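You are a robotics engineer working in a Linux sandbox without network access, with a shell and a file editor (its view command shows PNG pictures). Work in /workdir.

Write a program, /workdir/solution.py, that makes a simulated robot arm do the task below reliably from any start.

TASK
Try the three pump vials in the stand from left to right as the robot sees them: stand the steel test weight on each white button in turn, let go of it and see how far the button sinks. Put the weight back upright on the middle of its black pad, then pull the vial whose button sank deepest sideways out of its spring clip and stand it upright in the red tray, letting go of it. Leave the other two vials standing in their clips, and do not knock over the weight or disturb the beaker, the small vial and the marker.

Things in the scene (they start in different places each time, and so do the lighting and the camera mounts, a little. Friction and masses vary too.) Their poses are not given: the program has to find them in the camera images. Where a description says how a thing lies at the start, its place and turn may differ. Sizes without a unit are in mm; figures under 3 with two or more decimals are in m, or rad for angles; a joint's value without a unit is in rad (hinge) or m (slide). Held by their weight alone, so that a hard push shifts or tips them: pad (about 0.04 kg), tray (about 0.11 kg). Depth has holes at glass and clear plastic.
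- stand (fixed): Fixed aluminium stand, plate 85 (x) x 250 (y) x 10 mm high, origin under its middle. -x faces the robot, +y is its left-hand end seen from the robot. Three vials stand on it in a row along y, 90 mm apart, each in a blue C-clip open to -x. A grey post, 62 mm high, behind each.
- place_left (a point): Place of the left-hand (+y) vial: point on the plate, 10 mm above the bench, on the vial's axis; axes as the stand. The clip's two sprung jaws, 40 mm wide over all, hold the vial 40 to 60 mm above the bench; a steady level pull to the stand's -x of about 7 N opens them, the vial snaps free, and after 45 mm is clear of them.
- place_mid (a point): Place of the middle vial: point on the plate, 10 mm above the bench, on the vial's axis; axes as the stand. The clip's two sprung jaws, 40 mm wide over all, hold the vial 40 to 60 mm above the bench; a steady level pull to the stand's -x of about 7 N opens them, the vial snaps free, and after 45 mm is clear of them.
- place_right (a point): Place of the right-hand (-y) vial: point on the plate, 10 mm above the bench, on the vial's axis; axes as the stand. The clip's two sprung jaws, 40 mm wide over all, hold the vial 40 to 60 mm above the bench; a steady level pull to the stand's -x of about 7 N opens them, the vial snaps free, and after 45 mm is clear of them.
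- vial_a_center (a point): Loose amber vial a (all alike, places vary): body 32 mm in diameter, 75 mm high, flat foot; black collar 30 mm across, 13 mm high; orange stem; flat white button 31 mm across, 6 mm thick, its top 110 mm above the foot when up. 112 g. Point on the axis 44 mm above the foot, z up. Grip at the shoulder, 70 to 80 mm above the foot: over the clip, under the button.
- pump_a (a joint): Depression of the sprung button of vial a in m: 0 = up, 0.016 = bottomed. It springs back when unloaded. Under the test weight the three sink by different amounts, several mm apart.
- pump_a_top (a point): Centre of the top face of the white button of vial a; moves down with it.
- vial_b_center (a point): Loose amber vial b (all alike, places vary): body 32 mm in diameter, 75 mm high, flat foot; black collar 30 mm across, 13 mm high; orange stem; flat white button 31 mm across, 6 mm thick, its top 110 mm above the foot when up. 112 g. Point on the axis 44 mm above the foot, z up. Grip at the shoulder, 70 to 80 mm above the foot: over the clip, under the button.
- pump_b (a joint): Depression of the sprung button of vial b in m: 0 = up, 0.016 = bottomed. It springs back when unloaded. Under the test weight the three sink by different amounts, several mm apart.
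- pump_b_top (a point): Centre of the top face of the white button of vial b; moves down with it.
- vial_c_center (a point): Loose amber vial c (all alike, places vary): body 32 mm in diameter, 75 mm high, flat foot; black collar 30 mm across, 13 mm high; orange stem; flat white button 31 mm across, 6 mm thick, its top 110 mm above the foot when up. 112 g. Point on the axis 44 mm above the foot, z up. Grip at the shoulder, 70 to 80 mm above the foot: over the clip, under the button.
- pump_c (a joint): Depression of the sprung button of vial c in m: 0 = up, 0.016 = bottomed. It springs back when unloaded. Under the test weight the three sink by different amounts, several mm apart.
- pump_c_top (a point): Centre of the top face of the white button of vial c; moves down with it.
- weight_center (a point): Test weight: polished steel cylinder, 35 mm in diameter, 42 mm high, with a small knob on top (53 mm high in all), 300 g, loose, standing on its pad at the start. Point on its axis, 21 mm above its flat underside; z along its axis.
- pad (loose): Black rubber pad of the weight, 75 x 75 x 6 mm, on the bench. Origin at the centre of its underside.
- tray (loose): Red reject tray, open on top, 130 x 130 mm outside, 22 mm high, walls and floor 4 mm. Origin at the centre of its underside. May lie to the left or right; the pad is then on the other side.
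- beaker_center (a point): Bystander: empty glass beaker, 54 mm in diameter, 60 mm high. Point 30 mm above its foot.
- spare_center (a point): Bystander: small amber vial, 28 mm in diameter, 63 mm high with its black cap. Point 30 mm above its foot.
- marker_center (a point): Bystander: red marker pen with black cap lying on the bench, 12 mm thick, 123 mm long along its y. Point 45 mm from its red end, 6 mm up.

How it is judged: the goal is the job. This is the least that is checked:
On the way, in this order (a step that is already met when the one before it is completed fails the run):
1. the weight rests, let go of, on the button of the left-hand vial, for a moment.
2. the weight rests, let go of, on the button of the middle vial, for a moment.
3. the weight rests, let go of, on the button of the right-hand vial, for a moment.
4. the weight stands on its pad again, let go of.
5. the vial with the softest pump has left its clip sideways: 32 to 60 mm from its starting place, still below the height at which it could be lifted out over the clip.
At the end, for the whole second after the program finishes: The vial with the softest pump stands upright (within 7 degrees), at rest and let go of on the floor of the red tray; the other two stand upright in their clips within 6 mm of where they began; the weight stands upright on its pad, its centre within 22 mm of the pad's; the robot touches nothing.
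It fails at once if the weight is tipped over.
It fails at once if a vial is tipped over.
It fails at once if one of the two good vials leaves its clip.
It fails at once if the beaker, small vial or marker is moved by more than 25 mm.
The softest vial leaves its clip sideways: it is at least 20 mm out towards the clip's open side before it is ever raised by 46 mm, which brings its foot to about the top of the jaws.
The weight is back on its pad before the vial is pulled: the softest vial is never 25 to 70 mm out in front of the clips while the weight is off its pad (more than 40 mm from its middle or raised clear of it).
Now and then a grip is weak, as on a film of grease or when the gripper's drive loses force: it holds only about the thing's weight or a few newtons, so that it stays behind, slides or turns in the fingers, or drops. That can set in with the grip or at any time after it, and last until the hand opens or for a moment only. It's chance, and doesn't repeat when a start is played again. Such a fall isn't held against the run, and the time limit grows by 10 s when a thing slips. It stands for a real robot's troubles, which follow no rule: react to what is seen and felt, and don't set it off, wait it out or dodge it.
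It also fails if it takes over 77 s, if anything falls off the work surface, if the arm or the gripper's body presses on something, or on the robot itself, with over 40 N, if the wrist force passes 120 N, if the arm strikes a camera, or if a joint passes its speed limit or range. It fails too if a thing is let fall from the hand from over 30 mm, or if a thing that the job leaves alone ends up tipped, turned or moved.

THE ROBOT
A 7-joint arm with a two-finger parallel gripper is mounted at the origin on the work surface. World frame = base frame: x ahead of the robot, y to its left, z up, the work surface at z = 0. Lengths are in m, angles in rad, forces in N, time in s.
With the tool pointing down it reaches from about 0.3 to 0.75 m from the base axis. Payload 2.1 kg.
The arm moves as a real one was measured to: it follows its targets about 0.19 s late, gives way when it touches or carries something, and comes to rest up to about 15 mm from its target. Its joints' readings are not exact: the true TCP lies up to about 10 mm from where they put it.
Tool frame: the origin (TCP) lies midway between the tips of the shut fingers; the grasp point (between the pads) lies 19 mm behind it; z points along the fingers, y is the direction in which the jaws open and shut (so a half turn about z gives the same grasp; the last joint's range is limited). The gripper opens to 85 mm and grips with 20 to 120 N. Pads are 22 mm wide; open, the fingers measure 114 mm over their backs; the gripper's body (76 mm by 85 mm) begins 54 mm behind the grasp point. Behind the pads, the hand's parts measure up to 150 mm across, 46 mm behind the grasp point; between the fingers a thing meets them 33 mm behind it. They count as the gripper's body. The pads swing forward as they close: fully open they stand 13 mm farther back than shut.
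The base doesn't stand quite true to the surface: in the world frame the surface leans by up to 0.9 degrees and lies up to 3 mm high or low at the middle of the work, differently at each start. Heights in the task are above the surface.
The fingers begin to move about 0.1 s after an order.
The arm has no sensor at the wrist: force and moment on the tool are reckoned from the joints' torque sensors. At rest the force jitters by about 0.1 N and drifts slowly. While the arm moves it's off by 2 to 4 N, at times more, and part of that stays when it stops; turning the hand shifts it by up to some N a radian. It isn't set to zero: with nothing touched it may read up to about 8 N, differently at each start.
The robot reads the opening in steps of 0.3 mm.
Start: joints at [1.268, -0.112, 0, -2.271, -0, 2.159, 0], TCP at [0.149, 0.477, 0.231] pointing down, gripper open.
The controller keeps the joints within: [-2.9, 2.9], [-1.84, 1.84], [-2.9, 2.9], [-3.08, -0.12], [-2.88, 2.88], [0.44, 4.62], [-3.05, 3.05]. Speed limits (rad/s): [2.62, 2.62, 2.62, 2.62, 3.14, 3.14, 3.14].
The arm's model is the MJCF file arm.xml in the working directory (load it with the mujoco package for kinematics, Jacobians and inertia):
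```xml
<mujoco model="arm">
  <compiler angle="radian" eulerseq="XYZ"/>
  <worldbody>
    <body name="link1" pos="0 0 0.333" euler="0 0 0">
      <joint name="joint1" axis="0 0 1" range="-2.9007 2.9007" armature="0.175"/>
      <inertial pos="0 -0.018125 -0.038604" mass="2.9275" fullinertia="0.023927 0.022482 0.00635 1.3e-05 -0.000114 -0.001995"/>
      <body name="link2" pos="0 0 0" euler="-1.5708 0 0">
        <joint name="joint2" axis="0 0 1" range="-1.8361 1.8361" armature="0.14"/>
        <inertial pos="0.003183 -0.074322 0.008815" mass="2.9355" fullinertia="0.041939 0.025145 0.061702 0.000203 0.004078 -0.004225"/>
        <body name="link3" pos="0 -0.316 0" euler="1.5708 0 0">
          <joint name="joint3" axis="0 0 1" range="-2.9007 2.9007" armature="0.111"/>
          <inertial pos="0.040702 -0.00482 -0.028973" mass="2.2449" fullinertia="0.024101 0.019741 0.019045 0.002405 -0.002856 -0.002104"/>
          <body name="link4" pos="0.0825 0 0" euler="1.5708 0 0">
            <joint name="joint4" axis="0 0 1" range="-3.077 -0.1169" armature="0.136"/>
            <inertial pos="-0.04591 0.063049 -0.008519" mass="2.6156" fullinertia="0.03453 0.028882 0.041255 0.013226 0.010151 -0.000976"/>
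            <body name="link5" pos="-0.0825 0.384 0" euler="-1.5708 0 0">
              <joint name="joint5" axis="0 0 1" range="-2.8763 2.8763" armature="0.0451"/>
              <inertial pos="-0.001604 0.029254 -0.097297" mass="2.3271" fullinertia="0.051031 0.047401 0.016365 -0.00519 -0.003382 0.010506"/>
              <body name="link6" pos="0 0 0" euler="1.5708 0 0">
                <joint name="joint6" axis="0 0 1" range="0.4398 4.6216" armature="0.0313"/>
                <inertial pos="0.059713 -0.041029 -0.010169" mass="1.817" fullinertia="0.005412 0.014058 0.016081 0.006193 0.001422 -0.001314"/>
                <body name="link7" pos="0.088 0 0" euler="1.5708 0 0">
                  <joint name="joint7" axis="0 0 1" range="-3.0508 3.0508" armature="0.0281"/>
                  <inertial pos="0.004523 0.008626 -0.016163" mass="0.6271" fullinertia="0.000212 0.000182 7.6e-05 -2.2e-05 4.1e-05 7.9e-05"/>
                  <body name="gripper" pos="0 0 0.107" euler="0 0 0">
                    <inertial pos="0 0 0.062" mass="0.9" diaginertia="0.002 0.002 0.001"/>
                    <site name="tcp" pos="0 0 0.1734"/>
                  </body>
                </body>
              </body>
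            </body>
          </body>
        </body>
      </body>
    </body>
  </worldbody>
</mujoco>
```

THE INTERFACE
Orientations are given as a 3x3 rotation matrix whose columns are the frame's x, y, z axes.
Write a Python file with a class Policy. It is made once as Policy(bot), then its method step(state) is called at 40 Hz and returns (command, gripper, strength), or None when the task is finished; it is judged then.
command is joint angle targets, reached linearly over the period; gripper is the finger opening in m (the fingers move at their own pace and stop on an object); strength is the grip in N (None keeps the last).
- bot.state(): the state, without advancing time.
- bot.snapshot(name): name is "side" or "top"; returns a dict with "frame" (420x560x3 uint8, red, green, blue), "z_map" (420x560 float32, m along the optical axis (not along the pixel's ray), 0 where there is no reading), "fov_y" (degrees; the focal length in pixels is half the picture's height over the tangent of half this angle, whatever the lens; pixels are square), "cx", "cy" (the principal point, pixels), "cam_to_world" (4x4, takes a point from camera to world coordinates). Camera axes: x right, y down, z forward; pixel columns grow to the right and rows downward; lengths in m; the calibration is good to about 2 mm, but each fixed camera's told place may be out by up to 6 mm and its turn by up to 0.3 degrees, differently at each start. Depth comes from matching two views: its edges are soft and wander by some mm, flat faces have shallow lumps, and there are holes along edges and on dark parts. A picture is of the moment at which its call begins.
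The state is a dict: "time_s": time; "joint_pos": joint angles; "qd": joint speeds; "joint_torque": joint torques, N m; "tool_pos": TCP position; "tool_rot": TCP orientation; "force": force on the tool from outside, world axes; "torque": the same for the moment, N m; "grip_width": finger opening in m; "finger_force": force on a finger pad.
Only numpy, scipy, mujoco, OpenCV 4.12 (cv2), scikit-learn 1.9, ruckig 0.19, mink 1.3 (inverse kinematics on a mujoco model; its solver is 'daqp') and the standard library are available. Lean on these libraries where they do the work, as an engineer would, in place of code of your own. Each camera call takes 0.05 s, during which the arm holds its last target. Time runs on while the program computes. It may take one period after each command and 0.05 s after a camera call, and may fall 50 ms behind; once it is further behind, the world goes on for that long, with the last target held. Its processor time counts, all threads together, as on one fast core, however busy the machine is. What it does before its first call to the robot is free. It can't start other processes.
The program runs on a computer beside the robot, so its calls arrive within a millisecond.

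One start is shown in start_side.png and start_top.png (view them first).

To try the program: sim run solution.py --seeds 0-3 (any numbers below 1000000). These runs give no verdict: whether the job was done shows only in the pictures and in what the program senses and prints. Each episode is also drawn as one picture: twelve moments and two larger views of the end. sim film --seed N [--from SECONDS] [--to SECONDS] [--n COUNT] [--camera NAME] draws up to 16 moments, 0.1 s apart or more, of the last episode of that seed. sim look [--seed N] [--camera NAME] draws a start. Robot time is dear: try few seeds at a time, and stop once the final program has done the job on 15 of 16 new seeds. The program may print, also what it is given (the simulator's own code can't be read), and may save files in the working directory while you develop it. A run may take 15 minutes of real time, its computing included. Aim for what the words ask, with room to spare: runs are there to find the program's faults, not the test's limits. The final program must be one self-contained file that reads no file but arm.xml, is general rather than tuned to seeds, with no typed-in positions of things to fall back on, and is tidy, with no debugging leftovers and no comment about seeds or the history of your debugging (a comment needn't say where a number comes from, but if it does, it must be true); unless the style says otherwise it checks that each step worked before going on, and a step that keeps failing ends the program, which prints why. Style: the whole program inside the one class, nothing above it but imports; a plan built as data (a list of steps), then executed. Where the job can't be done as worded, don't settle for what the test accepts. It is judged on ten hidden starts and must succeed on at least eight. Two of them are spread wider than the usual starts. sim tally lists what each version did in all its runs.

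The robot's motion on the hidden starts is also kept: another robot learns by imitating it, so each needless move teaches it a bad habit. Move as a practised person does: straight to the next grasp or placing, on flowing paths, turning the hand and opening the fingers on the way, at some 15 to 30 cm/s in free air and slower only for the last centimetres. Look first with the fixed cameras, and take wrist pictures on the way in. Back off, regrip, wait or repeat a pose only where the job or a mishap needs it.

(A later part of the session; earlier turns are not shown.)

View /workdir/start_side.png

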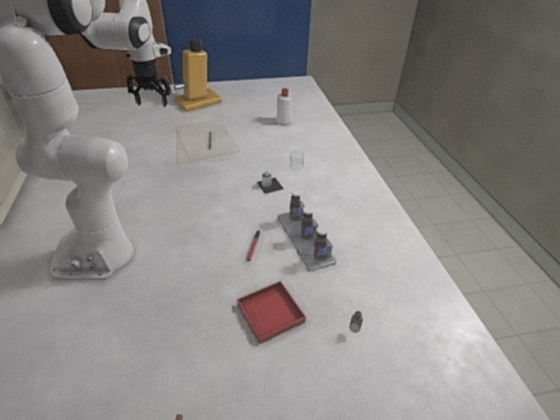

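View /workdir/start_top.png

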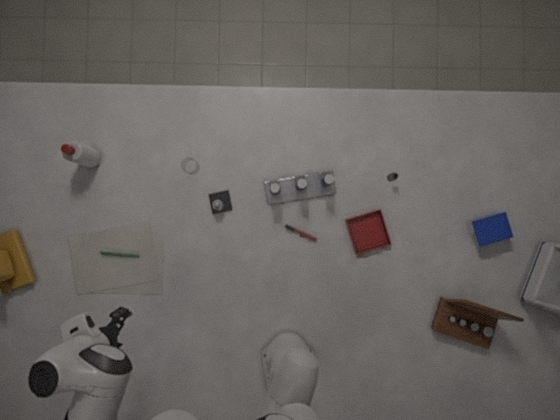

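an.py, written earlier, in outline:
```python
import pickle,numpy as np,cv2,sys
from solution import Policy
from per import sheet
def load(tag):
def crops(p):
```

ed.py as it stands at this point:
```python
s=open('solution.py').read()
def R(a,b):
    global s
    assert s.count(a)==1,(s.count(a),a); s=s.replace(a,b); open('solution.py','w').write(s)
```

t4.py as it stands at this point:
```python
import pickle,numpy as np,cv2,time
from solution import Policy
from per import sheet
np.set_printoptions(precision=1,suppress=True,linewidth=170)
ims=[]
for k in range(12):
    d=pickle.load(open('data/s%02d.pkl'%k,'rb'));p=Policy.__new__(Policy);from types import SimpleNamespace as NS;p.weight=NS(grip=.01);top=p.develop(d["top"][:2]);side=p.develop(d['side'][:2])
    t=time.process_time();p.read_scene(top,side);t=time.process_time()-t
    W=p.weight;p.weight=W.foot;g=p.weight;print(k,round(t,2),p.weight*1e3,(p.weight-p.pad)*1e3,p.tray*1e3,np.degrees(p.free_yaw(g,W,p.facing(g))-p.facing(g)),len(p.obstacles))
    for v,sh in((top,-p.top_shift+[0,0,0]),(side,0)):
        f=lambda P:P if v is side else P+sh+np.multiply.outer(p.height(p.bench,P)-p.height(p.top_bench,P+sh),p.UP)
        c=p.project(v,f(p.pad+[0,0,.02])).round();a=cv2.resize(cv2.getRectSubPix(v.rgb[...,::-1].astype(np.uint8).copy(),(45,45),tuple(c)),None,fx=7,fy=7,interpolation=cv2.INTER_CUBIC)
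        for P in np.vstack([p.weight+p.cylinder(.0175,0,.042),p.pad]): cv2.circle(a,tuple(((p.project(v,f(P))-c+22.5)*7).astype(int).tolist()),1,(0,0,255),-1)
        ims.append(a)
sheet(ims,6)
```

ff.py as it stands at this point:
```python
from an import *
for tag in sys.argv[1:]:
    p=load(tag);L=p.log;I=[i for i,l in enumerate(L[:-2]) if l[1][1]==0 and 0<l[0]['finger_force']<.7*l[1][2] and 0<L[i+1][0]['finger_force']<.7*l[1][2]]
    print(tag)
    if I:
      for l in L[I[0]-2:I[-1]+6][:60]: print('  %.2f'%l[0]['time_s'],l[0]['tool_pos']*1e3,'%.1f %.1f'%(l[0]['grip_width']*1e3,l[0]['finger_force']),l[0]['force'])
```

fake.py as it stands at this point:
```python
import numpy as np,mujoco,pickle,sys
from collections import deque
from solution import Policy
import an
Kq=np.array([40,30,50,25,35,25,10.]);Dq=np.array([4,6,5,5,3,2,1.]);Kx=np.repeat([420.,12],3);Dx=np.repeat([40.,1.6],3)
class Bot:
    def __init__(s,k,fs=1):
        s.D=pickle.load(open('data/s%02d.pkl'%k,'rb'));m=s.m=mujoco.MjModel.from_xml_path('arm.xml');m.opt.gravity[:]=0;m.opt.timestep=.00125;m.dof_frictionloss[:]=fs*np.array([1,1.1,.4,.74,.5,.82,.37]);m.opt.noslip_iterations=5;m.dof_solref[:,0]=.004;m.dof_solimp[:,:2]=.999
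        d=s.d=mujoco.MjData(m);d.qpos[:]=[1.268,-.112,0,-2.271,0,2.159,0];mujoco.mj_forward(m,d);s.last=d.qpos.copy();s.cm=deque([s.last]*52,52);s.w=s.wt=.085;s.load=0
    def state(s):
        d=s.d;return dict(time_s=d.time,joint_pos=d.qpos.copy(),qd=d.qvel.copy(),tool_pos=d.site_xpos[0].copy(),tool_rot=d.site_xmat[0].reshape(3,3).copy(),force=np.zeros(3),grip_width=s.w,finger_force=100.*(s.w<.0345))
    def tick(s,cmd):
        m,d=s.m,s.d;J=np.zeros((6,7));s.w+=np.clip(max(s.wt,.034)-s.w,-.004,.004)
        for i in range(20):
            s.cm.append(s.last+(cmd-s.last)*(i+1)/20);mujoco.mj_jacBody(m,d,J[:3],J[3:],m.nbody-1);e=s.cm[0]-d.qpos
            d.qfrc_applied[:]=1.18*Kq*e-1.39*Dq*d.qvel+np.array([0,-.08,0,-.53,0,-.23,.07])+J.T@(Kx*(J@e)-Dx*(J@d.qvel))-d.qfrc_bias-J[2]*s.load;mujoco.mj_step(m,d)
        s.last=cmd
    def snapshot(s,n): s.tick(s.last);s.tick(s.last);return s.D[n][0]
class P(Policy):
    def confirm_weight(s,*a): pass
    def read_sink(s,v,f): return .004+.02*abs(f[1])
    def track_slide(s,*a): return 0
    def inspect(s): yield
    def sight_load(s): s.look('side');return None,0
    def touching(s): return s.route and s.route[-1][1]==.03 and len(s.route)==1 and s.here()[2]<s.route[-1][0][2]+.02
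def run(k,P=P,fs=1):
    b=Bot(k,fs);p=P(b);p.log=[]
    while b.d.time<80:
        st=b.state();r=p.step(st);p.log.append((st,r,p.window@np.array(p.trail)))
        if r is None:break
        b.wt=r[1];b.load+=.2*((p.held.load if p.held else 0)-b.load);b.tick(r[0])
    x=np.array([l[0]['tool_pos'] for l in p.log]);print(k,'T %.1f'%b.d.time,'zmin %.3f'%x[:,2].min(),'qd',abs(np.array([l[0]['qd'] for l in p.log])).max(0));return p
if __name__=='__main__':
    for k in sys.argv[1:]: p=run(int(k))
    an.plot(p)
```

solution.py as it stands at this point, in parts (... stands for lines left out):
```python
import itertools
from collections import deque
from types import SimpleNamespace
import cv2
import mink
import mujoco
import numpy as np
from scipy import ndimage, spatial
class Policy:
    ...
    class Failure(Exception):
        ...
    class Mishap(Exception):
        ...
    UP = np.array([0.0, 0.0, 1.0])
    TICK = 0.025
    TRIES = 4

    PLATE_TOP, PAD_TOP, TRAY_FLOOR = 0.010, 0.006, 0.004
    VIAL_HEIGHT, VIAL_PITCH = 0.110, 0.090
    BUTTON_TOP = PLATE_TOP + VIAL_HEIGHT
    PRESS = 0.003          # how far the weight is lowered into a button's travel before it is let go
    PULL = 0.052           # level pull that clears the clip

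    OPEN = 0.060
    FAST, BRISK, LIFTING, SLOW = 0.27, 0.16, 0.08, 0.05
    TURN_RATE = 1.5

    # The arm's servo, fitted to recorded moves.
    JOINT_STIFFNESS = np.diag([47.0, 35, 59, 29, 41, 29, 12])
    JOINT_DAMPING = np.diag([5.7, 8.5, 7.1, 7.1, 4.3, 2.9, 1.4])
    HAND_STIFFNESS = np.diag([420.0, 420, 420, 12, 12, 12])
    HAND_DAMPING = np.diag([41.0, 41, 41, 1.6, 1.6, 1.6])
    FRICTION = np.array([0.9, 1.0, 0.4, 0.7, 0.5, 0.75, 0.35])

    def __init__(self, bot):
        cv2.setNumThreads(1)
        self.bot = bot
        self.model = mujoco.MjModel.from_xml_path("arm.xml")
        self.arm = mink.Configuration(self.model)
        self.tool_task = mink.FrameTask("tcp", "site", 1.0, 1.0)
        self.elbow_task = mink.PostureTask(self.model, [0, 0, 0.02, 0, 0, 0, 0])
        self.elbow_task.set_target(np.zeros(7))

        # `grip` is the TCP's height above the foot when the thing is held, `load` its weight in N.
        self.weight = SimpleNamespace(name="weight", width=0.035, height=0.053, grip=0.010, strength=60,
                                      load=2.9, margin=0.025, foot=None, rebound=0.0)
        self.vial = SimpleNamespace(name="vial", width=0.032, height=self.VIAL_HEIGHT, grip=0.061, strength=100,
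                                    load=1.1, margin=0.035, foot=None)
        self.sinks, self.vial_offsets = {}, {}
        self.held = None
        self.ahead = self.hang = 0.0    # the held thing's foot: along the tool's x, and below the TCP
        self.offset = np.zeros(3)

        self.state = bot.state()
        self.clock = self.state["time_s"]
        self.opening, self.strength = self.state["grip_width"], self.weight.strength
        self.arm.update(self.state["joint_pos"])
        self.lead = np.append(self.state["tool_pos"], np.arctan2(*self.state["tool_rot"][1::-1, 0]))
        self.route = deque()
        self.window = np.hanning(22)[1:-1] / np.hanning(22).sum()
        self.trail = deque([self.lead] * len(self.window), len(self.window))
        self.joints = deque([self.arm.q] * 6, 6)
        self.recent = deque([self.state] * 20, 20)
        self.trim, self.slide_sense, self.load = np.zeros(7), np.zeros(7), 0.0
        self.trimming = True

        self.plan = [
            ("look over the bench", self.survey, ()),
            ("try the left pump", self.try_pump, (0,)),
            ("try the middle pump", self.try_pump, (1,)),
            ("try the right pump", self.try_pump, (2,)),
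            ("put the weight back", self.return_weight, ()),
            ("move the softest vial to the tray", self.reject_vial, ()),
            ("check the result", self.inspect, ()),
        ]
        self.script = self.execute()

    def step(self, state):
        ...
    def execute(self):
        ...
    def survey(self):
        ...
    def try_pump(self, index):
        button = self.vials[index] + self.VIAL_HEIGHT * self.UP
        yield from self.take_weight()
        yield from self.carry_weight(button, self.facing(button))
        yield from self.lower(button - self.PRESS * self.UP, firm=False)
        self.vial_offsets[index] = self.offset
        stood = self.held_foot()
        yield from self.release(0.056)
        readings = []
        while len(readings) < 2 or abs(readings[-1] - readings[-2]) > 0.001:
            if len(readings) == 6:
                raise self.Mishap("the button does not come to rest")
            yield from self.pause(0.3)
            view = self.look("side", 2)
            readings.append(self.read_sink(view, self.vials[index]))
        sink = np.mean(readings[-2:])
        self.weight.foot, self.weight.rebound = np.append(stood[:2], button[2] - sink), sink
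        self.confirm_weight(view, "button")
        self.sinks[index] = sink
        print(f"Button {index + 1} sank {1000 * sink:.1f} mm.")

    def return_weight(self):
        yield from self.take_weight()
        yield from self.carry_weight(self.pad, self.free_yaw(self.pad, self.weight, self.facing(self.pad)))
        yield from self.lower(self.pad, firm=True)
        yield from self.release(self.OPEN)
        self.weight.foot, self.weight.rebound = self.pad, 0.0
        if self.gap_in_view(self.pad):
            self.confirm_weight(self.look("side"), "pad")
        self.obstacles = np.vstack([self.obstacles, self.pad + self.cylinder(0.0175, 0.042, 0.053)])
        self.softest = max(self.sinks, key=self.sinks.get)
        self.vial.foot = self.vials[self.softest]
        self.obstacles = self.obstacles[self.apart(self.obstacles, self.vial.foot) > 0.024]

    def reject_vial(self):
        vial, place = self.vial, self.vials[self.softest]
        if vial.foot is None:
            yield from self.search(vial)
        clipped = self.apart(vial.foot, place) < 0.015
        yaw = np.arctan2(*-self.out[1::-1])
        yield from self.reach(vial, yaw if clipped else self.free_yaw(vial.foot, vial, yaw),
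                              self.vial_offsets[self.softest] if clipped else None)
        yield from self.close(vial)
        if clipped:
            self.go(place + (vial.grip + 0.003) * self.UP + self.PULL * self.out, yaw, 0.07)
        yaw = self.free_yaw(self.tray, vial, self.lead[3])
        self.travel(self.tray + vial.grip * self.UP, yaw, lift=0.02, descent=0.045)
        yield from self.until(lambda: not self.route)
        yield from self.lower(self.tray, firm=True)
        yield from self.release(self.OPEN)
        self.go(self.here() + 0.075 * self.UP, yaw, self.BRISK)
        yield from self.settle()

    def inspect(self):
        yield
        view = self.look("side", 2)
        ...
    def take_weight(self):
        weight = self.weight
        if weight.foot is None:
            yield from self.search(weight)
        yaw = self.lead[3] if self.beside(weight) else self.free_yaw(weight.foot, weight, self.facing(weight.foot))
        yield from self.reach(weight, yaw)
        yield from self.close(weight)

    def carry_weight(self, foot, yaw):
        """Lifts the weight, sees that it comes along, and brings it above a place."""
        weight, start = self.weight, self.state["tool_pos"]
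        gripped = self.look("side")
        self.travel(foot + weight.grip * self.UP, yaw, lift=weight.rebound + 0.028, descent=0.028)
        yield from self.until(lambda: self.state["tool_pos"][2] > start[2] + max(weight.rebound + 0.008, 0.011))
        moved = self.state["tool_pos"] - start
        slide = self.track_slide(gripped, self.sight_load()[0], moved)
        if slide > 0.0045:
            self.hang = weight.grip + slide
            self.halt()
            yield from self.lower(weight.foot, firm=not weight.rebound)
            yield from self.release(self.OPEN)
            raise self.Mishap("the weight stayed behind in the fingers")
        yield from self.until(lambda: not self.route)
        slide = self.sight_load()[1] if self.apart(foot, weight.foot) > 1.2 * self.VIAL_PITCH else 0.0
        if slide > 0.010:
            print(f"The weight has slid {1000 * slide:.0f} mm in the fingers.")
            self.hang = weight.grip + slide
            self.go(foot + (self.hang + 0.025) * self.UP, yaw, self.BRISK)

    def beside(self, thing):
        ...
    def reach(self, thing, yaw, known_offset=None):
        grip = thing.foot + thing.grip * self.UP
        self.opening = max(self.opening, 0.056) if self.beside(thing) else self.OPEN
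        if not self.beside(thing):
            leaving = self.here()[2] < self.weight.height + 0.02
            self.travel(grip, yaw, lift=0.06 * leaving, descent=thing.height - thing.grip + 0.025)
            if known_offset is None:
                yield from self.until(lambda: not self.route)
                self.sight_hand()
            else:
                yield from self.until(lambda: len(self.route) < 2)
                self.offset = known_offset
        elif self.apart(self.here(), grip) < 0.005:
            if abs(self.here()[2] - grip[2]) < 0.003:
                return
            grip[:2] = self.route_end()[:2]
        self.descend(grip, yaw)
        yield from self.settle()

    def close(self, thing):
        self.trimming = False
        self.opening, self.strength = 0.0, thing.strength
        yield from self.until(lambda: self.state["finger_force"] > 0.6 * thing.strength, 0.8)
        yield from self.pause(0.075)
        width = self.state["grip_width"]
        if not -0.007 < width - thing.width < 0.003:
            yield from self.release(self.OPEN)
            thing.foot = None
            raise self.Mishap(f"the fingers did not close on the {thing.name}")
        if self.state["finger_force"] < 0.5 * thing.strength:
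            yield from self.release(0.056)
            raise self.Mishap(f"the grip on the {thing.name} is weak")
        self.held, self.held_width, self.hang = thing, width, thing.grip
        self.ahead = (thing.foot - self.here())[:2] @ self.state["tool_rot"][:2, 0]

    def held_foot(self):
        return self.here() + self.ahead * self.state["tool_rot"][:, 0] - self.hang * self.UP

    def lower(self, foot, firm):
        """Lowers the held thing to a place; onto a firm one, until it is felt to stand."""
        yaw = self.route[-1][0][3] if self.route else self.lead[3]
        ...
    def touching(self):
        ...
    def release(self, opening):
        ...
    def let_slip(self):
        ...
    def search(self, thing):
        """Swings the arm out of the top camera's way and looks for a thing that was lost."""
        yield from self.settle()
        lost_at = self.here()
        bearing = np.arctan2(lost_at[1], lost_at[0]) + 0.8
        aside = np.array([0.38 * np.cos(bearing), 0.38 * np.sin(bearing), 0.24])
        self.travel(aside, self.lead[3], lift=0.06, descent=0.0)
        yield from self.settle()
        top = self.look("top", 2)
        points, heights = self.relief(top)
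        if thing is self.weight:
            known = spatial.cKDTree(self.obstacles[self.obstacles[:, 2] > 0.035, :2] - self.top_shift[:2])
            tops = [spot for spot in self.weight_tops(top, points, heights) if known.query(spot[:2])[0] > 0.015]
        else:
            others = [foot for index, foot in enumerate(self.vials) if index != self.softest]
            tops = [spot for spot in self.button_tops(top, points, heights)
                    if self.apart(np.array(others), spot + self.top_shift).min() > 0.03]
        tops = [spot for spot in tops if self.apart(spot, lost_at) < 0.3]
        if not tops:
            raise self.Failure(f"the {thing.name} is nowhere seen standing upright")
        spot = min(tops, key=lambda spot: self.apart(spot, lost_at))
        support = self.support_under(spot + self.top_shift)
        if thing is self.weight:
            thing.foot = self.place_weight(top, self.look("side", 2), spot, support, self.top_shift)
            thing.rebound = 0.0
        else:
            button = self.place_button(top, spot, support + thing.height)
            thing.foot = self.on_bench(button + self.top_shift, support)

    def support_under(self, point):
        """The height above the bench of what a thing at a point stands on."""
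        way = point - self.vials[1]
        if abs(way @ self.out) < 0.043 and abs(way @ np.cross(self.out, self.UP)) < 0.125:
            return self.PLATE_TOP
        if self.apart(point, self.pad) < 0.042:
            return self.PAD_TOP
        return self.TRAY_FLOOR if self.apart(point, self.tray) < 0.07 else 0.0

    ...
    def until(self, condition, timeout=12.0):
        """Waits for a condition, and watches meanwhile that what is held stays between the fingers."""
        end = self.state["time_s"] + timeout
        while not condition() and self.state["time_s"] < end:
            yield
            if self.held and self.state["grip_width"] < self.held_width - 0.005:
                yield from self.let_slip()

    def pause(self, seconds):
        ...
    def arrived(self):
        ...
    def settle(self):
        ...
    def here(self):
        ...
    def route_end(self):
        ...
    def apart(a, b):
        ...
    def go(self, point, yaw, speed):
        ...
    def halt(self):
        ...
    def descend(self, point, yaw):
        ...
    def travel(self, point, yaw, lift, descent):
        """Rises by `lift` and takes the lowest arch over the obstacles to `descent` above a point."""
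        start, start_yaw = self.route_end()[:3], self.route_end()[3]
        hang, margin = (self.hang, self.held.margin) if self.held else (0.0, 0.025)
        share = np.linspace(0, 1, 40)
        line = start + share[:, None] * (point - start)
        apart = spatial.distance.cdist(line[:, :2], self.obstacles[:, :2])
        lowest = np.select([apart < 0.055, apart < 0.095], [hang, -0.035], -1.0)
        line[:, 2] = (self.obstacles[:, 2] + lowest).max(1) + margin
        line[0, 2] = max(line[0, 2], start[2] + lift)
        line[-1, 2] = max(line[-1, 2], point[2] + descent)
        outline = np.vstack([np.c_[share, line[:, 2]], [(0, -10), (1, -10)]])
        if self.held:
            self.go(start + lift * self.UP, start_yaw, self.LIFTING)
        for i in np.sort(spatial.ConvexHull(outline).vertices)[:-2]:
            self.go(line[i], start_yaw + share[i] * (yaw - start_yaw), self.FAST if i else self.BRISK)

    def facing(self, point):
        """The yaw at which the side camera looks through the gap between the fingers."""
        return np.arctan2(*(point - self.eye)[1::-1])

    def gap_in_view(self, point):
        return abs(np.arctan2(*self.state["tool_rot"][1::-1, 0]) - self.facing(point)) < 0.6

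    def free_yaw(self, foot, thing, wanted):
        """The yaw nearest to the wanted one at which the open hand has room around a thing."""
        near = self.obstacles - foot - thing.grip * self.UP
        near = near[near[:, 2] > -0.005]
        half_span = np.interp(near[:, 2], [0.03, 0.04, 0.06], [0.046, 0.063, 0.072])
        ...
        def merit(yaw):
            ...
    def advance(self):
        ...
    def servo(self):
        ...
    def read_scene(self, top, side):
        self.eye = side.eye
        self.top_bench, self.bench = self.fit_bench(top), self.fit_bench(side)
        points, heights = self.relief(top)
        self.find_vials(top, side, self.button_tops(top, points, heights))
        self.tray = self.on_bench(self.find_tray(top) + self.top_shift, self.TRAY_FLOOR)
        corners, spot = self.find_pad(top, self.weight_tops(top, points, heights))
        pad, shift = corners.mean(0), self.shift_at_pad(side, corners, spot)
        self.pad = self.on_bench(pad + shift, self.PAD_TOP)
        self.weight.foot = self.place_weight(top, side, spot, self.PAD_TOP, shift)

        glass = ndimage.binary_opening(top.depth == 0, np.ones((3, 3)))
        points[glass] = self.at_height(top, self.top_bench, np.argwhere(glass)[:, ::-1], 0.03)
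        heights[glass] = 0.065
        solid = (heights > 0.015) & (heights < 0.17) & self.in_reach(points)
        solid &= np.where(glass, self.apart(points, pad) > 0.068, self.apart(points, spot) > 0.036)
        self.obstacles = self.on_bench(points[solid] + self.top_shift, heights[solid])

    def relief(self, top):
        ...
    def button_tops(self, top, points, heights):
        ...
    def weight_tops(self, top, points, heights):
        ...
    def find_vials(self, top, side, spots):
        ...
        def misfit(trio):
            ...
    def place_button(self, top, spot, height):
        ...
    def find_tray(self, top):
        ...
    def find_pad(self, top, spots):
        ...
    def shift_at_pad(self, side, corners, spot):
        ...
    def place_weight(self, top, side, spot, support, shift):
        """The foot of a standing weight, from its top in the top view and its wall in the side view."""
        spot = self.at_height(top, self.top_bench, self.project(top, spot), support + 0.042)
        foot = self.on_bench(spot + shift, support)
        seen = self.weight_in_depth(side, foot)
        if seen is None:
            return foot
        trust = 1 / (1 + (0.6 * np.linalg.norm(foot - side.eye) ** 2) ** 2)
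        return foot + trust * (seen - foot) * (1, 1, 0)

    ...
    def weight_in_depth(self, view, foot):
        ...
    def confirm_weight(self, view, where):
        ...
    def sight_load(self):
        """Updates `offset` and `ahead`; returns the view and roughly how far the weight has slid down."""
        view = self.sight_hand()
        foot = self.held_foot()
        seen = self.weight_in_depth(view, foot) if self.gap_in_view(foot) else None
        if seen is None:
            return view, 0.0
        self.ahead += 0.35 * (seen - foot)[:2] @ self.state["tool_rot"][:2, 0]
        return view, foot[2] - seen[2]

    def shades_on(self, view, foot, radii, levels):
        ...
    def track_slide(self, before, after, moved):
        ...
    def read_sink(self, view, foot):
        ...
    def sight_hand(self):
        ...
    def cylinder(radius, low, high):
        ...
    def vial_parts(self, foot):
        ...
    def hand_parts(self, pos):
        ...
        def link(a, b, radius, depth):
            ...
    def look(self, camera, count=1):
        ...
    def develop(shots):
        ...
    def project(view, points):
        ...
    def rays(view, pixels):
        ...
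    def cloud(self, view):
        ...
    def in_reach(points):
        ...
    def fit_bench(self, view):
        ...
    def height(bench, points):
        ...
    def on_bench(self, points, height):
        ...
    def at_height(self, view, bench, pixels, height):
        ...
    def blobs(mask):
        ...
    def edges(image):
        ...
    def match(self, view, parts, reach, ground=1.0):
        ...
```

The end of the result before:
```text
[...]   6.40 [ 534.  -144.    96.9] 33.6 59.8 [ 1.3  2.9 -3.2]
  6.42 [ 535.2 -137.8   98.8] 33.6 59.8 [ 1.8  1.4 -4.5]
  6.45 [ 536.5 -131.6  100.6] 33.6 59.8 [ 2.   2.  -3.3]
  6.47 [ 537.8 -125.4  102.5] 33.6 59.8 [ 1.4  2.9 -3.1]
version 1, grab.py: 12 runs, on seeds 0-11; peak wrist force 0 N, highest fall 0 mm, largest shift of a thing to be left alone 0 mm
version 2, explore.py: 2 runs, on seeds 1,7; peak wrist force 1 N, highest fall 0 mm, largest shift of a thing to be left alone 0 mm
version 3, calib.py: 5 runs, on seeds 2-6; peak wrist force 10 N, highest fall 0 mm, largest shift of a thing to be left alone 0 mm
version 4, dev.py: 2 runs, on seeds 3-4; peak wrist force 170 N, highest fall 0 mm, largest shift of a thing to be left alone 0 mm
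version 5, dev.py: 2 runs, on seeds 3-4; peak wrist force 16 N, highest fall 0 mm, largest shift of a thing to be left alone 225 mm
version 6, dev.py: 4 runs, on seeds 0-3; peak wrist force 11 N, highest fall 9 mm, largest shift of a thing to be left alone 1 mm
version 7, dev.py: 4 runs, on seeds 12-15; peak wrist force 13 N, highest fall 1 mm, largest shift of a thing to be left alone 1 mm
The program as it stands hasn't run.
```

```bash
cd /workdir; sed -i "s/0<l\[0\]\['finger_force'\]/5<l[0]['finger_force']/; s/0<L\[i+1\]/5<L[i+1]/" ff.py; python ff.py 21683; python - <<'E'
from an import *
p=load('21683');sheet(crops(p)[-9:],9)
E
```

View /workdir/o.png

```text
21683
  17.62 [658.9   7.6 126.3] 33.6 60.5 [ 0.5  1.9 -1.1]
  17.65 [658.9   7.6 126.3] 33.9 46.9 [ 0.2  1.8 -0.9]
  17.68 [658.9   7.6 126.3] 34.4 22.1 [ 0.4  1.4 -1.1]
  17.70 [658.9   7.6 126.3] 34.4 15.8 [ 0.4  1.4 -0.8]
  17.73 [658.9   7.6 126.4] 34.7 13.4 [ 0.1  1.6 -1.7]
  17.75 [659.    7.6 126.5] 34.7 13.0 [-0.   1.8 -1.8]
  17.77 [659.1   7.6 126.8] 34.7 12.7 [-0.2  2.3 -2.4]
  17.80 [659.2   7.6 127.3] 34.7 12.6 [ 0.2  2.3 -2.6]
  17.82 [659.3   7.6 128.1] 34.7 12.6 [ 0.   2.5 -3.6]
  17.85 [659.3   7.6 129.2] 34.7 12.6 [-1.1  2.7 -2.6]
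  17.88 [659.3   7.6 130.5] 34.7 12.5 [-1.3  1.5 -2.7]
  17.90 [659.2   7.6 132.1] 34.7 12.4 [ 0.   1.9 -3.1]
  17.93 [659.2   7.6 133.9] 34.7 12.0 [-0.4  3.4 -2.1]
  17.95 [659.2   7.6 135.9] 33.3 63.1 [-0.   3.7 -2.9]
  17.98 [659.1   7.6 137.9] 33.3 62.8 [ 1.2  2.6 -2.8]
  18.00 [659.    7.6 139.9] 33.3 62.8 [ 0.6  1.4 -3. ]
  18.02 [659.    7.6 141.9] 33.3 62.8 [ 1.1  2.4 -4. ]
  18.05 [658.9   7.6 143.9] 33.3 62.8 [ 0.4  3.8 -3.6]
  18.07 [658.8   7.6 145.8] 33.3 62.8 [ 0.5  3.8 -3.6]
  18.15 [658.6   7.5 151.6] 33.3 62.8 [ 1.7  3.  -4.8]
  18.18 [658.5   7.4 153.5] 33.3 62.8 [ 1.1  2.4 -3.1]
  18.20 [658.4   7.2 155.3] 33.3 62.8 [-1.1  3.7 -3.5]
  18.23 [658.2   6.8 157. ] 33.3 62.8 [ 0.6  4.9 -4. ]
  18.25 [657.8   6.  158.6] 33.3 62.8 [ 1.   5.7 -3.7]
  18.27 [657.2   4.7 160.2] 33.3 62.8 [ 1.4  6.2 -3. ]
  18.30 [656.3   2.8 161.6] 33.3 62.8 [ 2.   5.5 -1.4]
  18.32 [655.2   0.2 162.9] 33.3 62.8 [ 1.3  5.1 -2.8]
  18.35 [653.7  -3.  163.9] 33.3 62.8 [ 3.   4.  -2.5]
  18.38 [651.6  -6.9 164.7] 33.3 62.8 [ 2.7  4.  -1. ]
  18.40 [649.2 -11.4 165.2] 33.3 62.8 [ 0.9  4.2 -2.9]
  18.43 [646.7 -16.4 165.4] 33.3 62.8 [ 0.8  3.5 -3.3]
  18.45 [644.2 -21.8 165.4] 33.3 62.8 [ 0.5  3.3 -2.8]
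  18.48 [641.5 -27.6 165. ] 33.3 62.8 [ 1.2  4.7 -3.2]
  18.50 [638.7 -33.7 164.3] 33.3 62.8 [-0.3  3.9 -3. ]
  18.52 [635.8 -39.8 163.3] 33.3 62.8 [-0.2  1.8 -2.3]
  18.55 [632.9 -46.1 162. ] 33.3 62.8 [ 2.2  2.1 -1.6]
  18.57 [629.9 -52.3 160.4] 33.3 62.8 [ 1.3  2.  -1.7]
  18.60 [626.9 -58.5 158.7] 33.3 62.8 [ 1.3  3.5 -3.6]
  18.62 [624.  -64.7 156.7] 33.3 62.8 [ 2.8  3.1 -2.9]
  18.65 [621.  -70.7 154.5] 33.3 62.8 [ 1.   1.5 -3.7]
  18.68 [618.1 -76.7 152.2] 33.3 62.8 [ 0.9  1.5 -2.3]
  18.70 [615.2 -82.6 149.8] 33.3 62.8 [ 2.5  3.  -0.7]
  18.73 [612.3 -88.4 147.4] 33.3 62.8 [ 0.3  3.8 -1.7]
  18.75 [609.5 -94.1 144.9] 33.3 62.8 [ 1.9  3.4 -4.4]
  18.77 [606.6 -99.8 142.4] 33.3 62.8 [-0.2  2.8 -4.2]
  18.80 [ 603.8 -105.4  139.9] 33.3 62.8 [ 1.7  4.1 -2.5]
  18.82 [ 601.  -111.   137.4] 33.3 62.8 [ 0.8  4.  -2.1]
  18.85 [ 598.2 -116.5  134.9] 33.3 62.8 [ 0.8  3.9 -2.9]
  18.88 [ 595.5 -122.1  132.4] 33.3 62.8 [ 0.9  3.4 -3.6]
  18.90 [ 592.7 -127.6  130. ] 33.3 62.8 [ 0.4  2.4 -3. ]
  18.93 [ 590.  -133.1  127.6] 33.3 62.8 [ 1.5  2.7 -2.9]
  18.95 [ 587.2 -138.6  125.2] 33.3 62.8 [ 2.   3.7 -3.4]
  18.98 [ 584.5 -144.1  122.8] 33.3 62.8 [ 2.1  3.7 -3.6]
  19.00 [ 581.6 -149.7  120.6] 33.3 62.8 [ 1.7  3.1 -3.9]
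  19.02 [ 578.8 -155.2  118.4] 33.3 62.8 [ 0.5  2.3 -3.7]
  19.05 [ 575.9 -160.7  116.3] 33.3 62.8 [ 0.4  3.2 -3.7]
  19.07 [ 573.  -166.3  114.2] 33.3 62.8 [ 0.7  3.  -3.4]
  19.10 [ 570.  -171.8  112.2] 33.3 62.8 [-0.2  4.1 -2.6]
  19.12 [ 567.2 -177.4  110.1] 33.3 62.8 [ 1.1  4.3 -1.9]
  19.15 [ 564.3 -183.   108. ] 33.3 62.8 [ 1.   4.9 -3.8]
```

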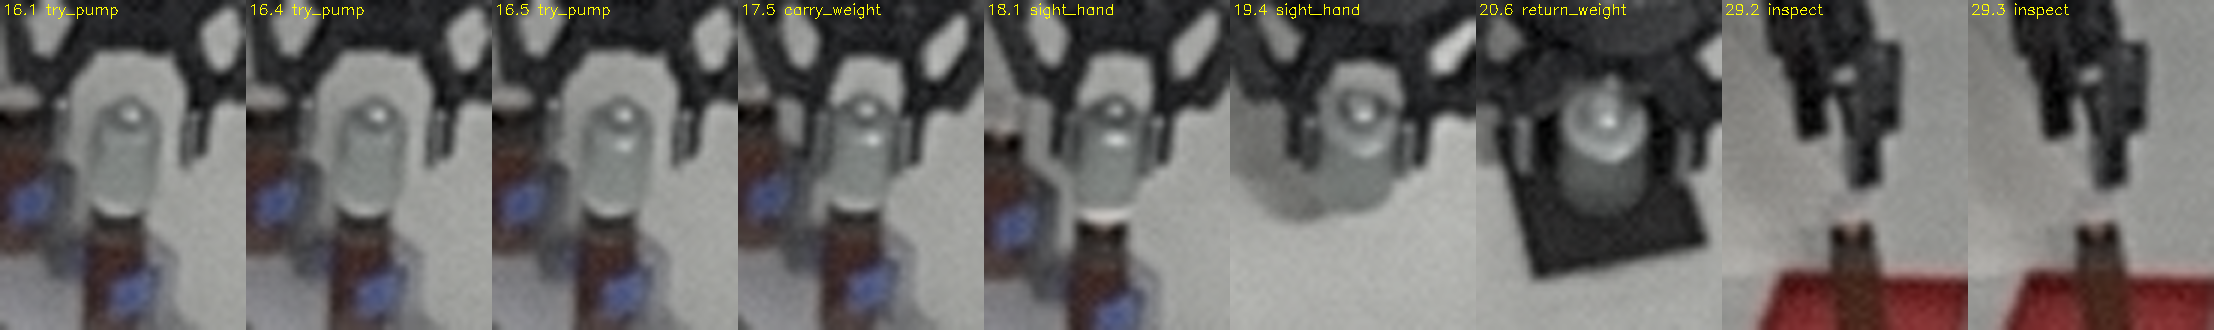

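```bash
cd /workdir; python - <<'E'
from ed import R
# occlusion
R('''        self.weight.foot = self.place_weight(top, side, spot, self.PAD_TOP, shift)
''','')
R('''        self.obstacles = self.on_bench(points[solid] + self.top_shift, heights[solid])
''','''        self.obstacles = self.on_bench(points[solid] + self.top_shift, heights[solid])
        self.weight.foot = self.place_weight(top, side, spot, self.PAD_TOP, shift)
''')
R('''        seen = self.weight_in_depth(side, foot)
        if seen is None:''','''        seen = None if self.hidden(foot) else self.weight_in_depth(side, foot)
        if seen is None:''')
R('''    def gap_in_view(self, point):
        return abs(np.arctan2(*self.state["tool_rot"][1::-1, 0]) - self.facing(point)) < 0.6
''','''    def hidden(self, foot):
        """Whether something stands in or beside the side camera's line of sight to the weight at a place."""
        sight, near = self.eye - foot, self.obstacles - foot
        share = near[:, :2] @ sight[:2] / (sight[:2] @ sight[:2])
        aside = self.apart(near, np.outer(share, sight))
        return np.any((share > 0.04) & (aside < 0.02) & (near[:, 2] > share * sight[2] - 0.005))

    def in_view(self, foot):
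        """Whether the side camera can see the weight at a place between the fingers."""
        return abs(np.arctan2(*self.state["tool_rot"][1::-1, 0]) - self.facing(foot)) < 0.6 and not self.hidden(foot)
''')
R("if self.gap_in_view(foot) else None","if self.in_view(foot) else None")
R('''        yield from self.take_weight()
        yield from self.carry_weight(self.pad, self.free_yaw(self.pad, self.weight, self.facing(self.pad)))
        yield from self.lower(self.pad, firm=True)
        yield from self.release(self.OPEN)
        self.weight.foot, self.weight.rebound = self.pad, 0.0
        if self.gap_in_view(self.pad):
            self.confirm_weight(self.look("side"), "pad")
''','''        weight = self.weight
        if weight.foot is None:
            yield from self.search(weight)
        if self.apart(weight.foot, self.pad) > 0.008:
            yield from self.take_weight()
            yield from self.carry_weight(self.pad, self.free_yaw(self.pad, weight, self.facing(self.pad)))
            yield from self.lower(self.pad, firm=True)
            yield from self.release(self.OPEN)
            weight.foot, weight.rebound = self.pad, 0.0
            if self.in_view(self.pad):
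                self.confirm_weight(self.look("side"), "pad")
''')
R('''        stood = self.held_foot()
        yield from self.release(0.056)
''','''        self.weight.foot = self.held_foot()
        yield from self.release(self.AJAR)
''')
R("self.weight.foot, self.weight.rebound = np.append(stood[:2], button[2] - sink), sink","self.weight.foot[2], self.weight.rebound = button[2] - sink, sink")
R("    OPEN = 0.060\n","    OPEN, AJAR = 0.060, 0.056\n")
R("self.opening = max(self.opening, 0.056) if self.beside(thing) else self.OPEN\n        if not self.beside(thing):\n","if not self.beside(thing):\n            self.opening = self.OPEN\n")
R('''        if self.state["finger_force"] < 0.5 * thing.strength:
            yield from self.release(0.056)
''','''        if self.grip_is_weak(thing):
            yield from self.release(self.AJAR)
''')
R('''        self.held, self.held_width, self.hang = thing, width, thing.grip
''','''        self.held, self.held_width, self.hang, self.faltered = thing, width, thing.grip, False
''')
R('''    def held_foot(self):''','''    def grip_is_weak(self, thing):
        return self.state["finger_force"] < 0.5 * thing.strength

    def held_foot(self):''')
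R('''            if self.held and self.state["grip_width"] < self.held_width - 0.005:
                yield from self.let_slip()
''','''            if self.held and self.state["grip_width"] < self.held_width - 0.006:
                yield from self.let_slip()
            elif self.held and self.grip_is_weak(self.held):
                self.faltered, self.strength = True, self.FULL_STRENGTH
''')
R("    TURN_RATE = 1.5\n","    TURN_RATE = 1.5\n    FULL_STRENGTH = 120\n    NEAREST = 0.34         # how near to the base axis the hand may pass\n")
R("        self.held = None\n        self.ahead","        self.held, self.held_width, self.faltered = None, 0.0, False\n        self.ahead")
R('''        slide = self.track_slide(gripped, self.sight_load()[0], moved)
        if slide > 0.0045:
            self.hang = weight.grip + slide
            self.halt()
            yield from self.lower(weight.foot, firm=not weight.rebound)
            yield from self.release(self.OPEN)
            raise self.Mishap("the weight stayed behind in the fingers")
        yield from self.until(lambda: not self.route)
        slide = self.sight_load()[1] if self.apart(foot, weight.foot) > 1.2 * self.VIAL_PITCH else 0.0
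        if slide > 0.010:
            print(f"The weight has slid {1000 * slide:.0f} mm in the fingers.")
            self.hang = weight.grip + slide
            self.go(foot + (self.hang + 0.025) * self.UP, yaw, self.BRISK)
''','''        view, _ = self.sight_load()
        slide = self.track_slide(gripped, view, moved) if self.in_view(weight.foot) else 0.0
        self.hang += slide
        if slide > 0.006 or self.grip_is_weak(weight):
            self.halt()
            yield from self.lower(weight.foot, firm=not weight.rebound)
            yield from self.release(self.AJAR)
            raise self.Mishap("the weight slipped as it was lifted")
        yield from self.until(lambda: not self.route)
        if self.faltered or self.apart(foot, weight.foot) > 1.2 * self.VIAL_PITCH:
            _, slide = self.sight_load()
            if slide > (0.006 if self.faltered else 0.010):
                print(f"{self.clock:.1f} s: the weight has slid {1000 * slide:.0f} mm in the fingers")
                self.hang += slide
                self.go(foot + (self.hang + 0.022) * self.UP, yaw, self.BRISK)
''')
R('''            self.go(place + (vial.grip + 0.003) * self.UP + self.PULL * self.out, yaw, 0.07)
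        yaw = self.free_yaw(self.tray, vial, self.lead[3])
        self.travel(self.tray + vial.grip * self.UP, yaw, lift=0.02, descent=0.045)
''','''            self.go(place + (vial.grip + 0.003) * self.UP + self.PULL * self.out, yaw, 0.07)
        yaw = self.free_yaw(self.tray, vial, self.lead[3])
        self.travel(self.tray + vial.grip * self.UP, yaw, lift=0.02, descent=0.045)
        start = self.here()
        yield from self.until(lambda: self.faltered or np.linalg.norm(self.here() - start) > 0.008)
        if self.faltered:
            self.halt()
            self.go(start, self.lead[3], self.SLOW)
            yield from self.settle()
            yield from self.release(self.OPEN)
            raise self.Mishap("the grip on the vial gave way")
''')
# path
R('''        line = start + share[:, None] * (point - start)
''','''        line = start + share[:, None] * (point - start)
        inmost = min(line[:, :2], key=np.linalg.norm)
        bend = max(min(self.NEAREST, *self.apart(line[[0, -1]], 0)) / np.linalg.norm(inmost) - 1, 0) * inmost
        line[:, :2] += np.outer(np.sin(np.pi * share), bend)
''')
R('''        if self.held:
            self.go(start + lift * self.UP, start_yaw, self.LIFTING)
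        for i in np.sort(spatial.ConvexHull(outline).vertices)[:-2]:
            self.go(line[i], start_yaw + share[i] * (yaw - start_yaw), self.FAST if i else self.BRISK)
''','''        line[:, 2] = np.interp(share, *outline[np.sort(spatial.ConvexHull(outline).vertices)[:-2]].T)
        if self.held:
            self.go(start + lift * self.UP, start_yaw, self.LIFTING)
        for part, waypoint in zip(share, line):
            self.go(waypoint, start_yaw + part * (yaw - start_yaw), self.FAST if part else self.BRISK)
''')
R("len(self.route) < 2)","len(self.route) < 20)")
# search
i=open('solution.py').read()
a=i[i.index("        if thing is self.weight:\n            known"):i.index("    def support_under")]
R(a,'''        if thing is self.vial:
            others = np.delete(self.vials, self.softest, axis=0)
            spots = [spot for spot in self.button_tops(top, points, heights)
                     if self.apart(others, spot + self.top_shift).min() > 0.03]
        else:
            for foot in self.vials:
                if np.sum((self.apart(points + self.top_shift, foot) < 0.02) & (abs(heights - 0.155) < 0.015)) > 20:
                    thing.rebound = np.clip(self.read_sink(side, foot), 0.001, 0.016)
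                    thing.foot = foot + (self.VIAL_HEIGHT - thing.rebound) * self.UP
                    return
            tall = self.obstacles[self.height(self.bench, self.obstacles) > 0.035]
            spots = [spot for spot in self.weight_tops(top, points, heights)
                     if self.apart(tall, spot + self.top_shift).min() > 0.012]
        spot = min(spots, key=lambda spot: self.apart(spot, lost_at), default=None)
        if spot is None or self.apart(spot, lost_at) > 0.35:
            raise self.Failure(f"the {thing.name} is nowhere seen standing upright")
        support = self.support_under(spot + self.top_shift)
        if thing is self.vial:
            thing.foot = self.on_bench(self.place_button(top, spot, support + thing.height) + self.top_shift, support)
        else:
            thing.foot, thing.rebound = self.place_weight(top, side, spot, support, self.top_shift), 0.0

''')
R('''        top = self.look("top", 2)
''','''        top, side = self.look("top", 2), self.look("side", 2)
''')
E
python t4.py | cut -c1-100; sed -i 's/def sight_load(s): s.look/def read_scene(s,*a):\n        super().read_scene(*a)\n        if hasattr(s,"PADAT"): s.pad=s.on_bench(np.array(s.PADAT),.006);s.weight.foot=s.pad.copy()\n    def sight_load(s): s.look/' fake.py
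python - <<'E'
import fake,numpy as np,an
for k,at in((2,(.28,-.36,0)),(2,(.3,-.15,0)),(4,(.25,.4,0)),(4,(.68,.35,0))):
    fake.P.PADAT=at;p=fake.run(k);q=np.array([l[0]['joint_pos'] for l in p.log]);print(q.min(0).round(2),q.max(0).round(2),min(np.hypot(*l[0]['tool_pos'][:2]) for l in p.log))
E
cat > inject.py <<'E'


_Dev = Policy
class Policy(_Dev):
    """Fault injection: false alarms that force each search, and a grip that gives way in the pull."""
    def confirm_weight(s,v,w):
        s.hit=getattr(s,'hit',set()); key=(w,len(s.sinks))
        if key in(('button',1),('pad',3)) and key not in s.hit:
            s.hit.add(key); s.weight.foot=None; raise s.Mishap('INJECTED lost on '+w)
        super().confirm_weight(v,w)
    def search(s,t):
        yield from super().search(t); s.note('found',t.name,(t.foot*1e3).round(1),'pad',(s.pad*1e3).round(1),'vials',(np.array(s.vials)[:,:2]*1e3).round(1).tolist())
    def step(s,st):
        t=st['time_s']; s.n=getattr(s,'n',0); s.t0=getattr(s,'t0',None); s.done=getattr(s,'done',set())
        if s.held is s.vial and s.t0 is None and s.n<2: s.t0=t; s.n+=1
        if s.held is not s.vial: s.t0=None
        loose=s.t0 is not None and t>s.t0+.05
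        if loose:
            st=dict(st)
            if s.n==1: st['finger_force']=12.
            else:
                out=s.apart(s.here(),s.vial.foot); st['finger_force']=100.; st['grip_width']=.0284 if out<.022 else .02
        if s.held is s.weight and len(s.sinks)==0 and 'w' not in s.done and s.apart(s.here(),s.weight.foot)>.001 and s.here()[2]>s.weight.foot[2]+.024:
            s.done.add('w'); st=dict(st); st['grip_width']=.02; s.weight.foot=s.weight.foot+[.02,0,0]
        r=super().step(st)
        if r is not None and loose and s.held is s.vial: r=(r[0],.036,r[2])
        return r
E
cat solution.py devtail.py inject.py > devi.py; sim run devi.py --seeds 13-14
```

```text
0 0.15 [ 562.6 -317.2    7. ] [14.2  4.9 -0. ] [390.7 277.9  12.2] 30.000000000000004 960
1 0.13 [ 512.4 -326.6    2. ] [ 0.8 -3.9 -0. ] [510.2 318.   -1.3] 0.0 924
2 0.12 [ 469.9 -288.4   -5.8] [-0.5  9.9 -0. ] [421.3 304.4  -9. ] 0.0 818
3 0.11 [ 588.7 -139.2    8.3] [-4.9 12.2  0.1] [452.8 193.2   7.9] 0.0 932
4 0.11 [544.5 152.3  13.7] [-4.1  8.8  0.1] [ 379.7 -216.     6.1] 0.0 858
5 0.13 [496.8 199.1   9.6] [-2.9  2.6  0. ] [ 445.2 -186.6    2.8] 0.0 882
6 0.11 [ 483.1 -195.5    1.8] [ 3.7 -2.   0. ] [436.7 233.5   4.9] 0.0 858
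7 0.12 [ 502.3 -286.4    2.3] [ 7.  -1.  -0.1] [541.6 296.6  -0.8] 0.0 919
8 0.12 [421.4 217.4   7. ] [-3.5 -3.5  0. ] [ 499.3 -226.4    6.3] 0.0 868
9 0.11 [375.5 289.3   9.6] [-12.9   4.8   0.1] [ 571.2 -284.9    4.9] 0.0 882
10 0.11 [335.  336.3  14.2] [ 0.8 -2.2 -0. ] [ 528.  -298.4    3.9] 0.0 863
11 0.1 [ 526.8 -321.7   10.3] [-1.9  8.6 -0. ] [353.4 303.    5.1] 0.0 804
Button 1 sank 7.2 mm.
Button 2 sank 5.4 mm.
Button 3 sank 4.4 mm.
Done.
2 T 27.5 zmin -0.002 qd [0.8 0.5 0.  0.6 0.  0.4 1.4]
[-0.9 -0.5 -0.  -2.9 -0.   2.2 -2.5] [ 1.3  0.3  0.  -2.1  0.   2.8  0.6] 0.3383821386294891
Button 1 sank 7.2 mm.
Button 2 sank 5.4 mm.
Button 3 sank 4.4 mm.
Done.
2 T 25.0 zmin -0.002 qd [0.8 0.7 0.  0.8 0.  0.6 1.7]
[-0.5 -0.5 -0.  -3.  -0.   2.2 -2. ] [ 1.3  0.3  0.  -2.1  0.   3.   0.6] 0.31525625446580186
Button 1 sank 5.8 mm.
Button 2 sank 4.1 mm.
Button 3 sank 5.5 mm.
Done.
4 T 25.1 zmin 0.024 qd [0.6 0.6 0.  0.8 0.  0.6 0.9]
[-0.5 -0.1 -0.  -2.6 -0.   2.2 -1.3] [ 1.3  0.6  0.  -1.7  0.   2.7  0.6] 0.43487400363416223
Button 1 sank 5.8 mm.
Button 2 sank 4.1 mm.
Button 3 sank 5.5 mm.
Done.
4 T 24.8 zmin 0.024 qd [0.6 0.7 0.  1.1 0.  0.5 1.2]
[-0.5 -0.1 -0.  -2.6 -0.   2.  -1.3] [ 1.3  1.   0.  -1.2  0.   2.7  0.6] 0.43560030916388676
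seed 13: ran (47.75 s, 0.17 s of it while the program computed)
  peaks (forces smoothed over 0.04 s; joint_speed as a share of its limit): {'wrist_N': 9.49, 'joint_speed': 0.37}
  printed:
    4.5 s, try the left pump: the weight slipped out of the fingers
       7.6 found weight [541.8 246.2   6.2] pad [548.2 239.2   6.1] vials [[534.5, 104.7], [514.4, 17.0], [494.3, -70.7]]
       12.2 load ahead -0.6 dz -5.1
       13.7 lowered [0.8 1.3 2.3]
       14.6 on button [1.4 5.9 0.8]
    Button 1 sank 4.8 mm.
       16.9 lowered [ 0.   0.7 -0.1]
    17.7 s, try the middle pump: INJECTED lost on button
       20.1 found weight [514.4  17.  108.7] pad [548.2 239.2   6.1] vials [[534.5, 104.7], [514.4, 17.0], [494.3, -70.7]]
       25.1 lowered [0.7 0.4 1. ]
       25.9 on button [0.1 0.2 2.5]
    Button 2 sank 11.1 mm.
       28.9 lowered [ 0.  -0.5  0.6]
       29.8 on button [-0.2 -1.  -0.5]
    Button 3 sank 7.8 mm.
       33.7 lowered [ 0.4  0.4 -1.7]
       37.2 vial close moved [ 0.1 -3.3  0.7] [ 0.1 -3.1 62.1]
    38.1 s, move the softest vial to the tray: the grip on the vial gave way
       38.5 vial close moved [ 0.  -1.1  0.6] [-0.  -2.7 62.4]
    39.5 s, move the softest vial to the tray: the vial slipped out of the fingers
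       41.0 vial close moved [-0.1 -2.6  0.8] [ 0.5 -3.1 61.1]
       44.9 lowered [ 0.6 -0.6  1.9]
       46.2 inspect [ 1.2 -1.3] q 0.60
    Done.
    tag 49877 47
    low finger force 26
seed 14: ran (51.79 s, 0.14 s of it while the program computed)
  peaks (forces smoothed over 0.04 s; joint_speed as a share of its limit): {'wrist_N': 12.79, 'joint_speed': 0.33}
  printed:
    4.2 s, try the left pump: the weight slipped out of the fingers
       7.2 found weight [477.1 219.9   1.1] pad [477.  236.1   1. ] vials [[611.1, 14.4], [617.0, -75.4], [622.9, -165.2]]
       13.4 lowered [0.5 0.1 2.1]
       14.2 on button [ 2.1  5.8 -0.6]
    Button 1 sank 5.6 mm.
       17.0 lowered [ 0.5 -0.5  1.9]
    17.8 s, try the middle pump: INJECTED lost on button
       20.9 found weight [617.  -75.4 114.6] pad [477.  236.1   1. ] vials [[611.1, 14.4], [617.0, -75.4], [622.9, -165.2]]
       26.0 lowered [0.3 0.3 1.5]
       26.8 on button [-0.7 -1.6  0.4]
    Button 2 sank 4.5 mm.
       29.5 lowered [1.  1.4 0.9]
       30.3 on button [-0.5 -1.1 -0.5]
    Button 3 sank 10.4 mm.
       34.6 lowered [0.  1.5 0.2]
    34.9 s, put the weight back: INJECTED lost on pad
       37.4 found weight [477.1 233.    1. ] pad [477.  236.1   1. ] vials [[611.1, 14.4], [617.0, -75.4], [622.9, -165.2]]
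       42.0 vial close moved [ 1.3 -1.2  0.7] [ 0.3 -1.1 62.6]
    42.9 s, move the softest vial to the tray: the grip on the vial gave way
       43.3 vial close moved [-0.  -1.2  0.3] [-0.3 -1.4 62.7]
    44.3 s, move the softest vial to the tray: the vial slipped out of the fingers
       45.8 vial close moved [ 0.1 -2.   1.1] [ 0.5 -1.5 61.6]
       48.6 lowered [0.1 0.  4.1]
       50.3 inspect [0.8 0.2] q 0.64
    Done.
    tag 31409 52
    low finger force 28
seed 13 drawn, picture: /workdir/pics/film_33_13.png
seed 14 drawn, picture: /workdir/pics/film_33_14.png
2 run
```

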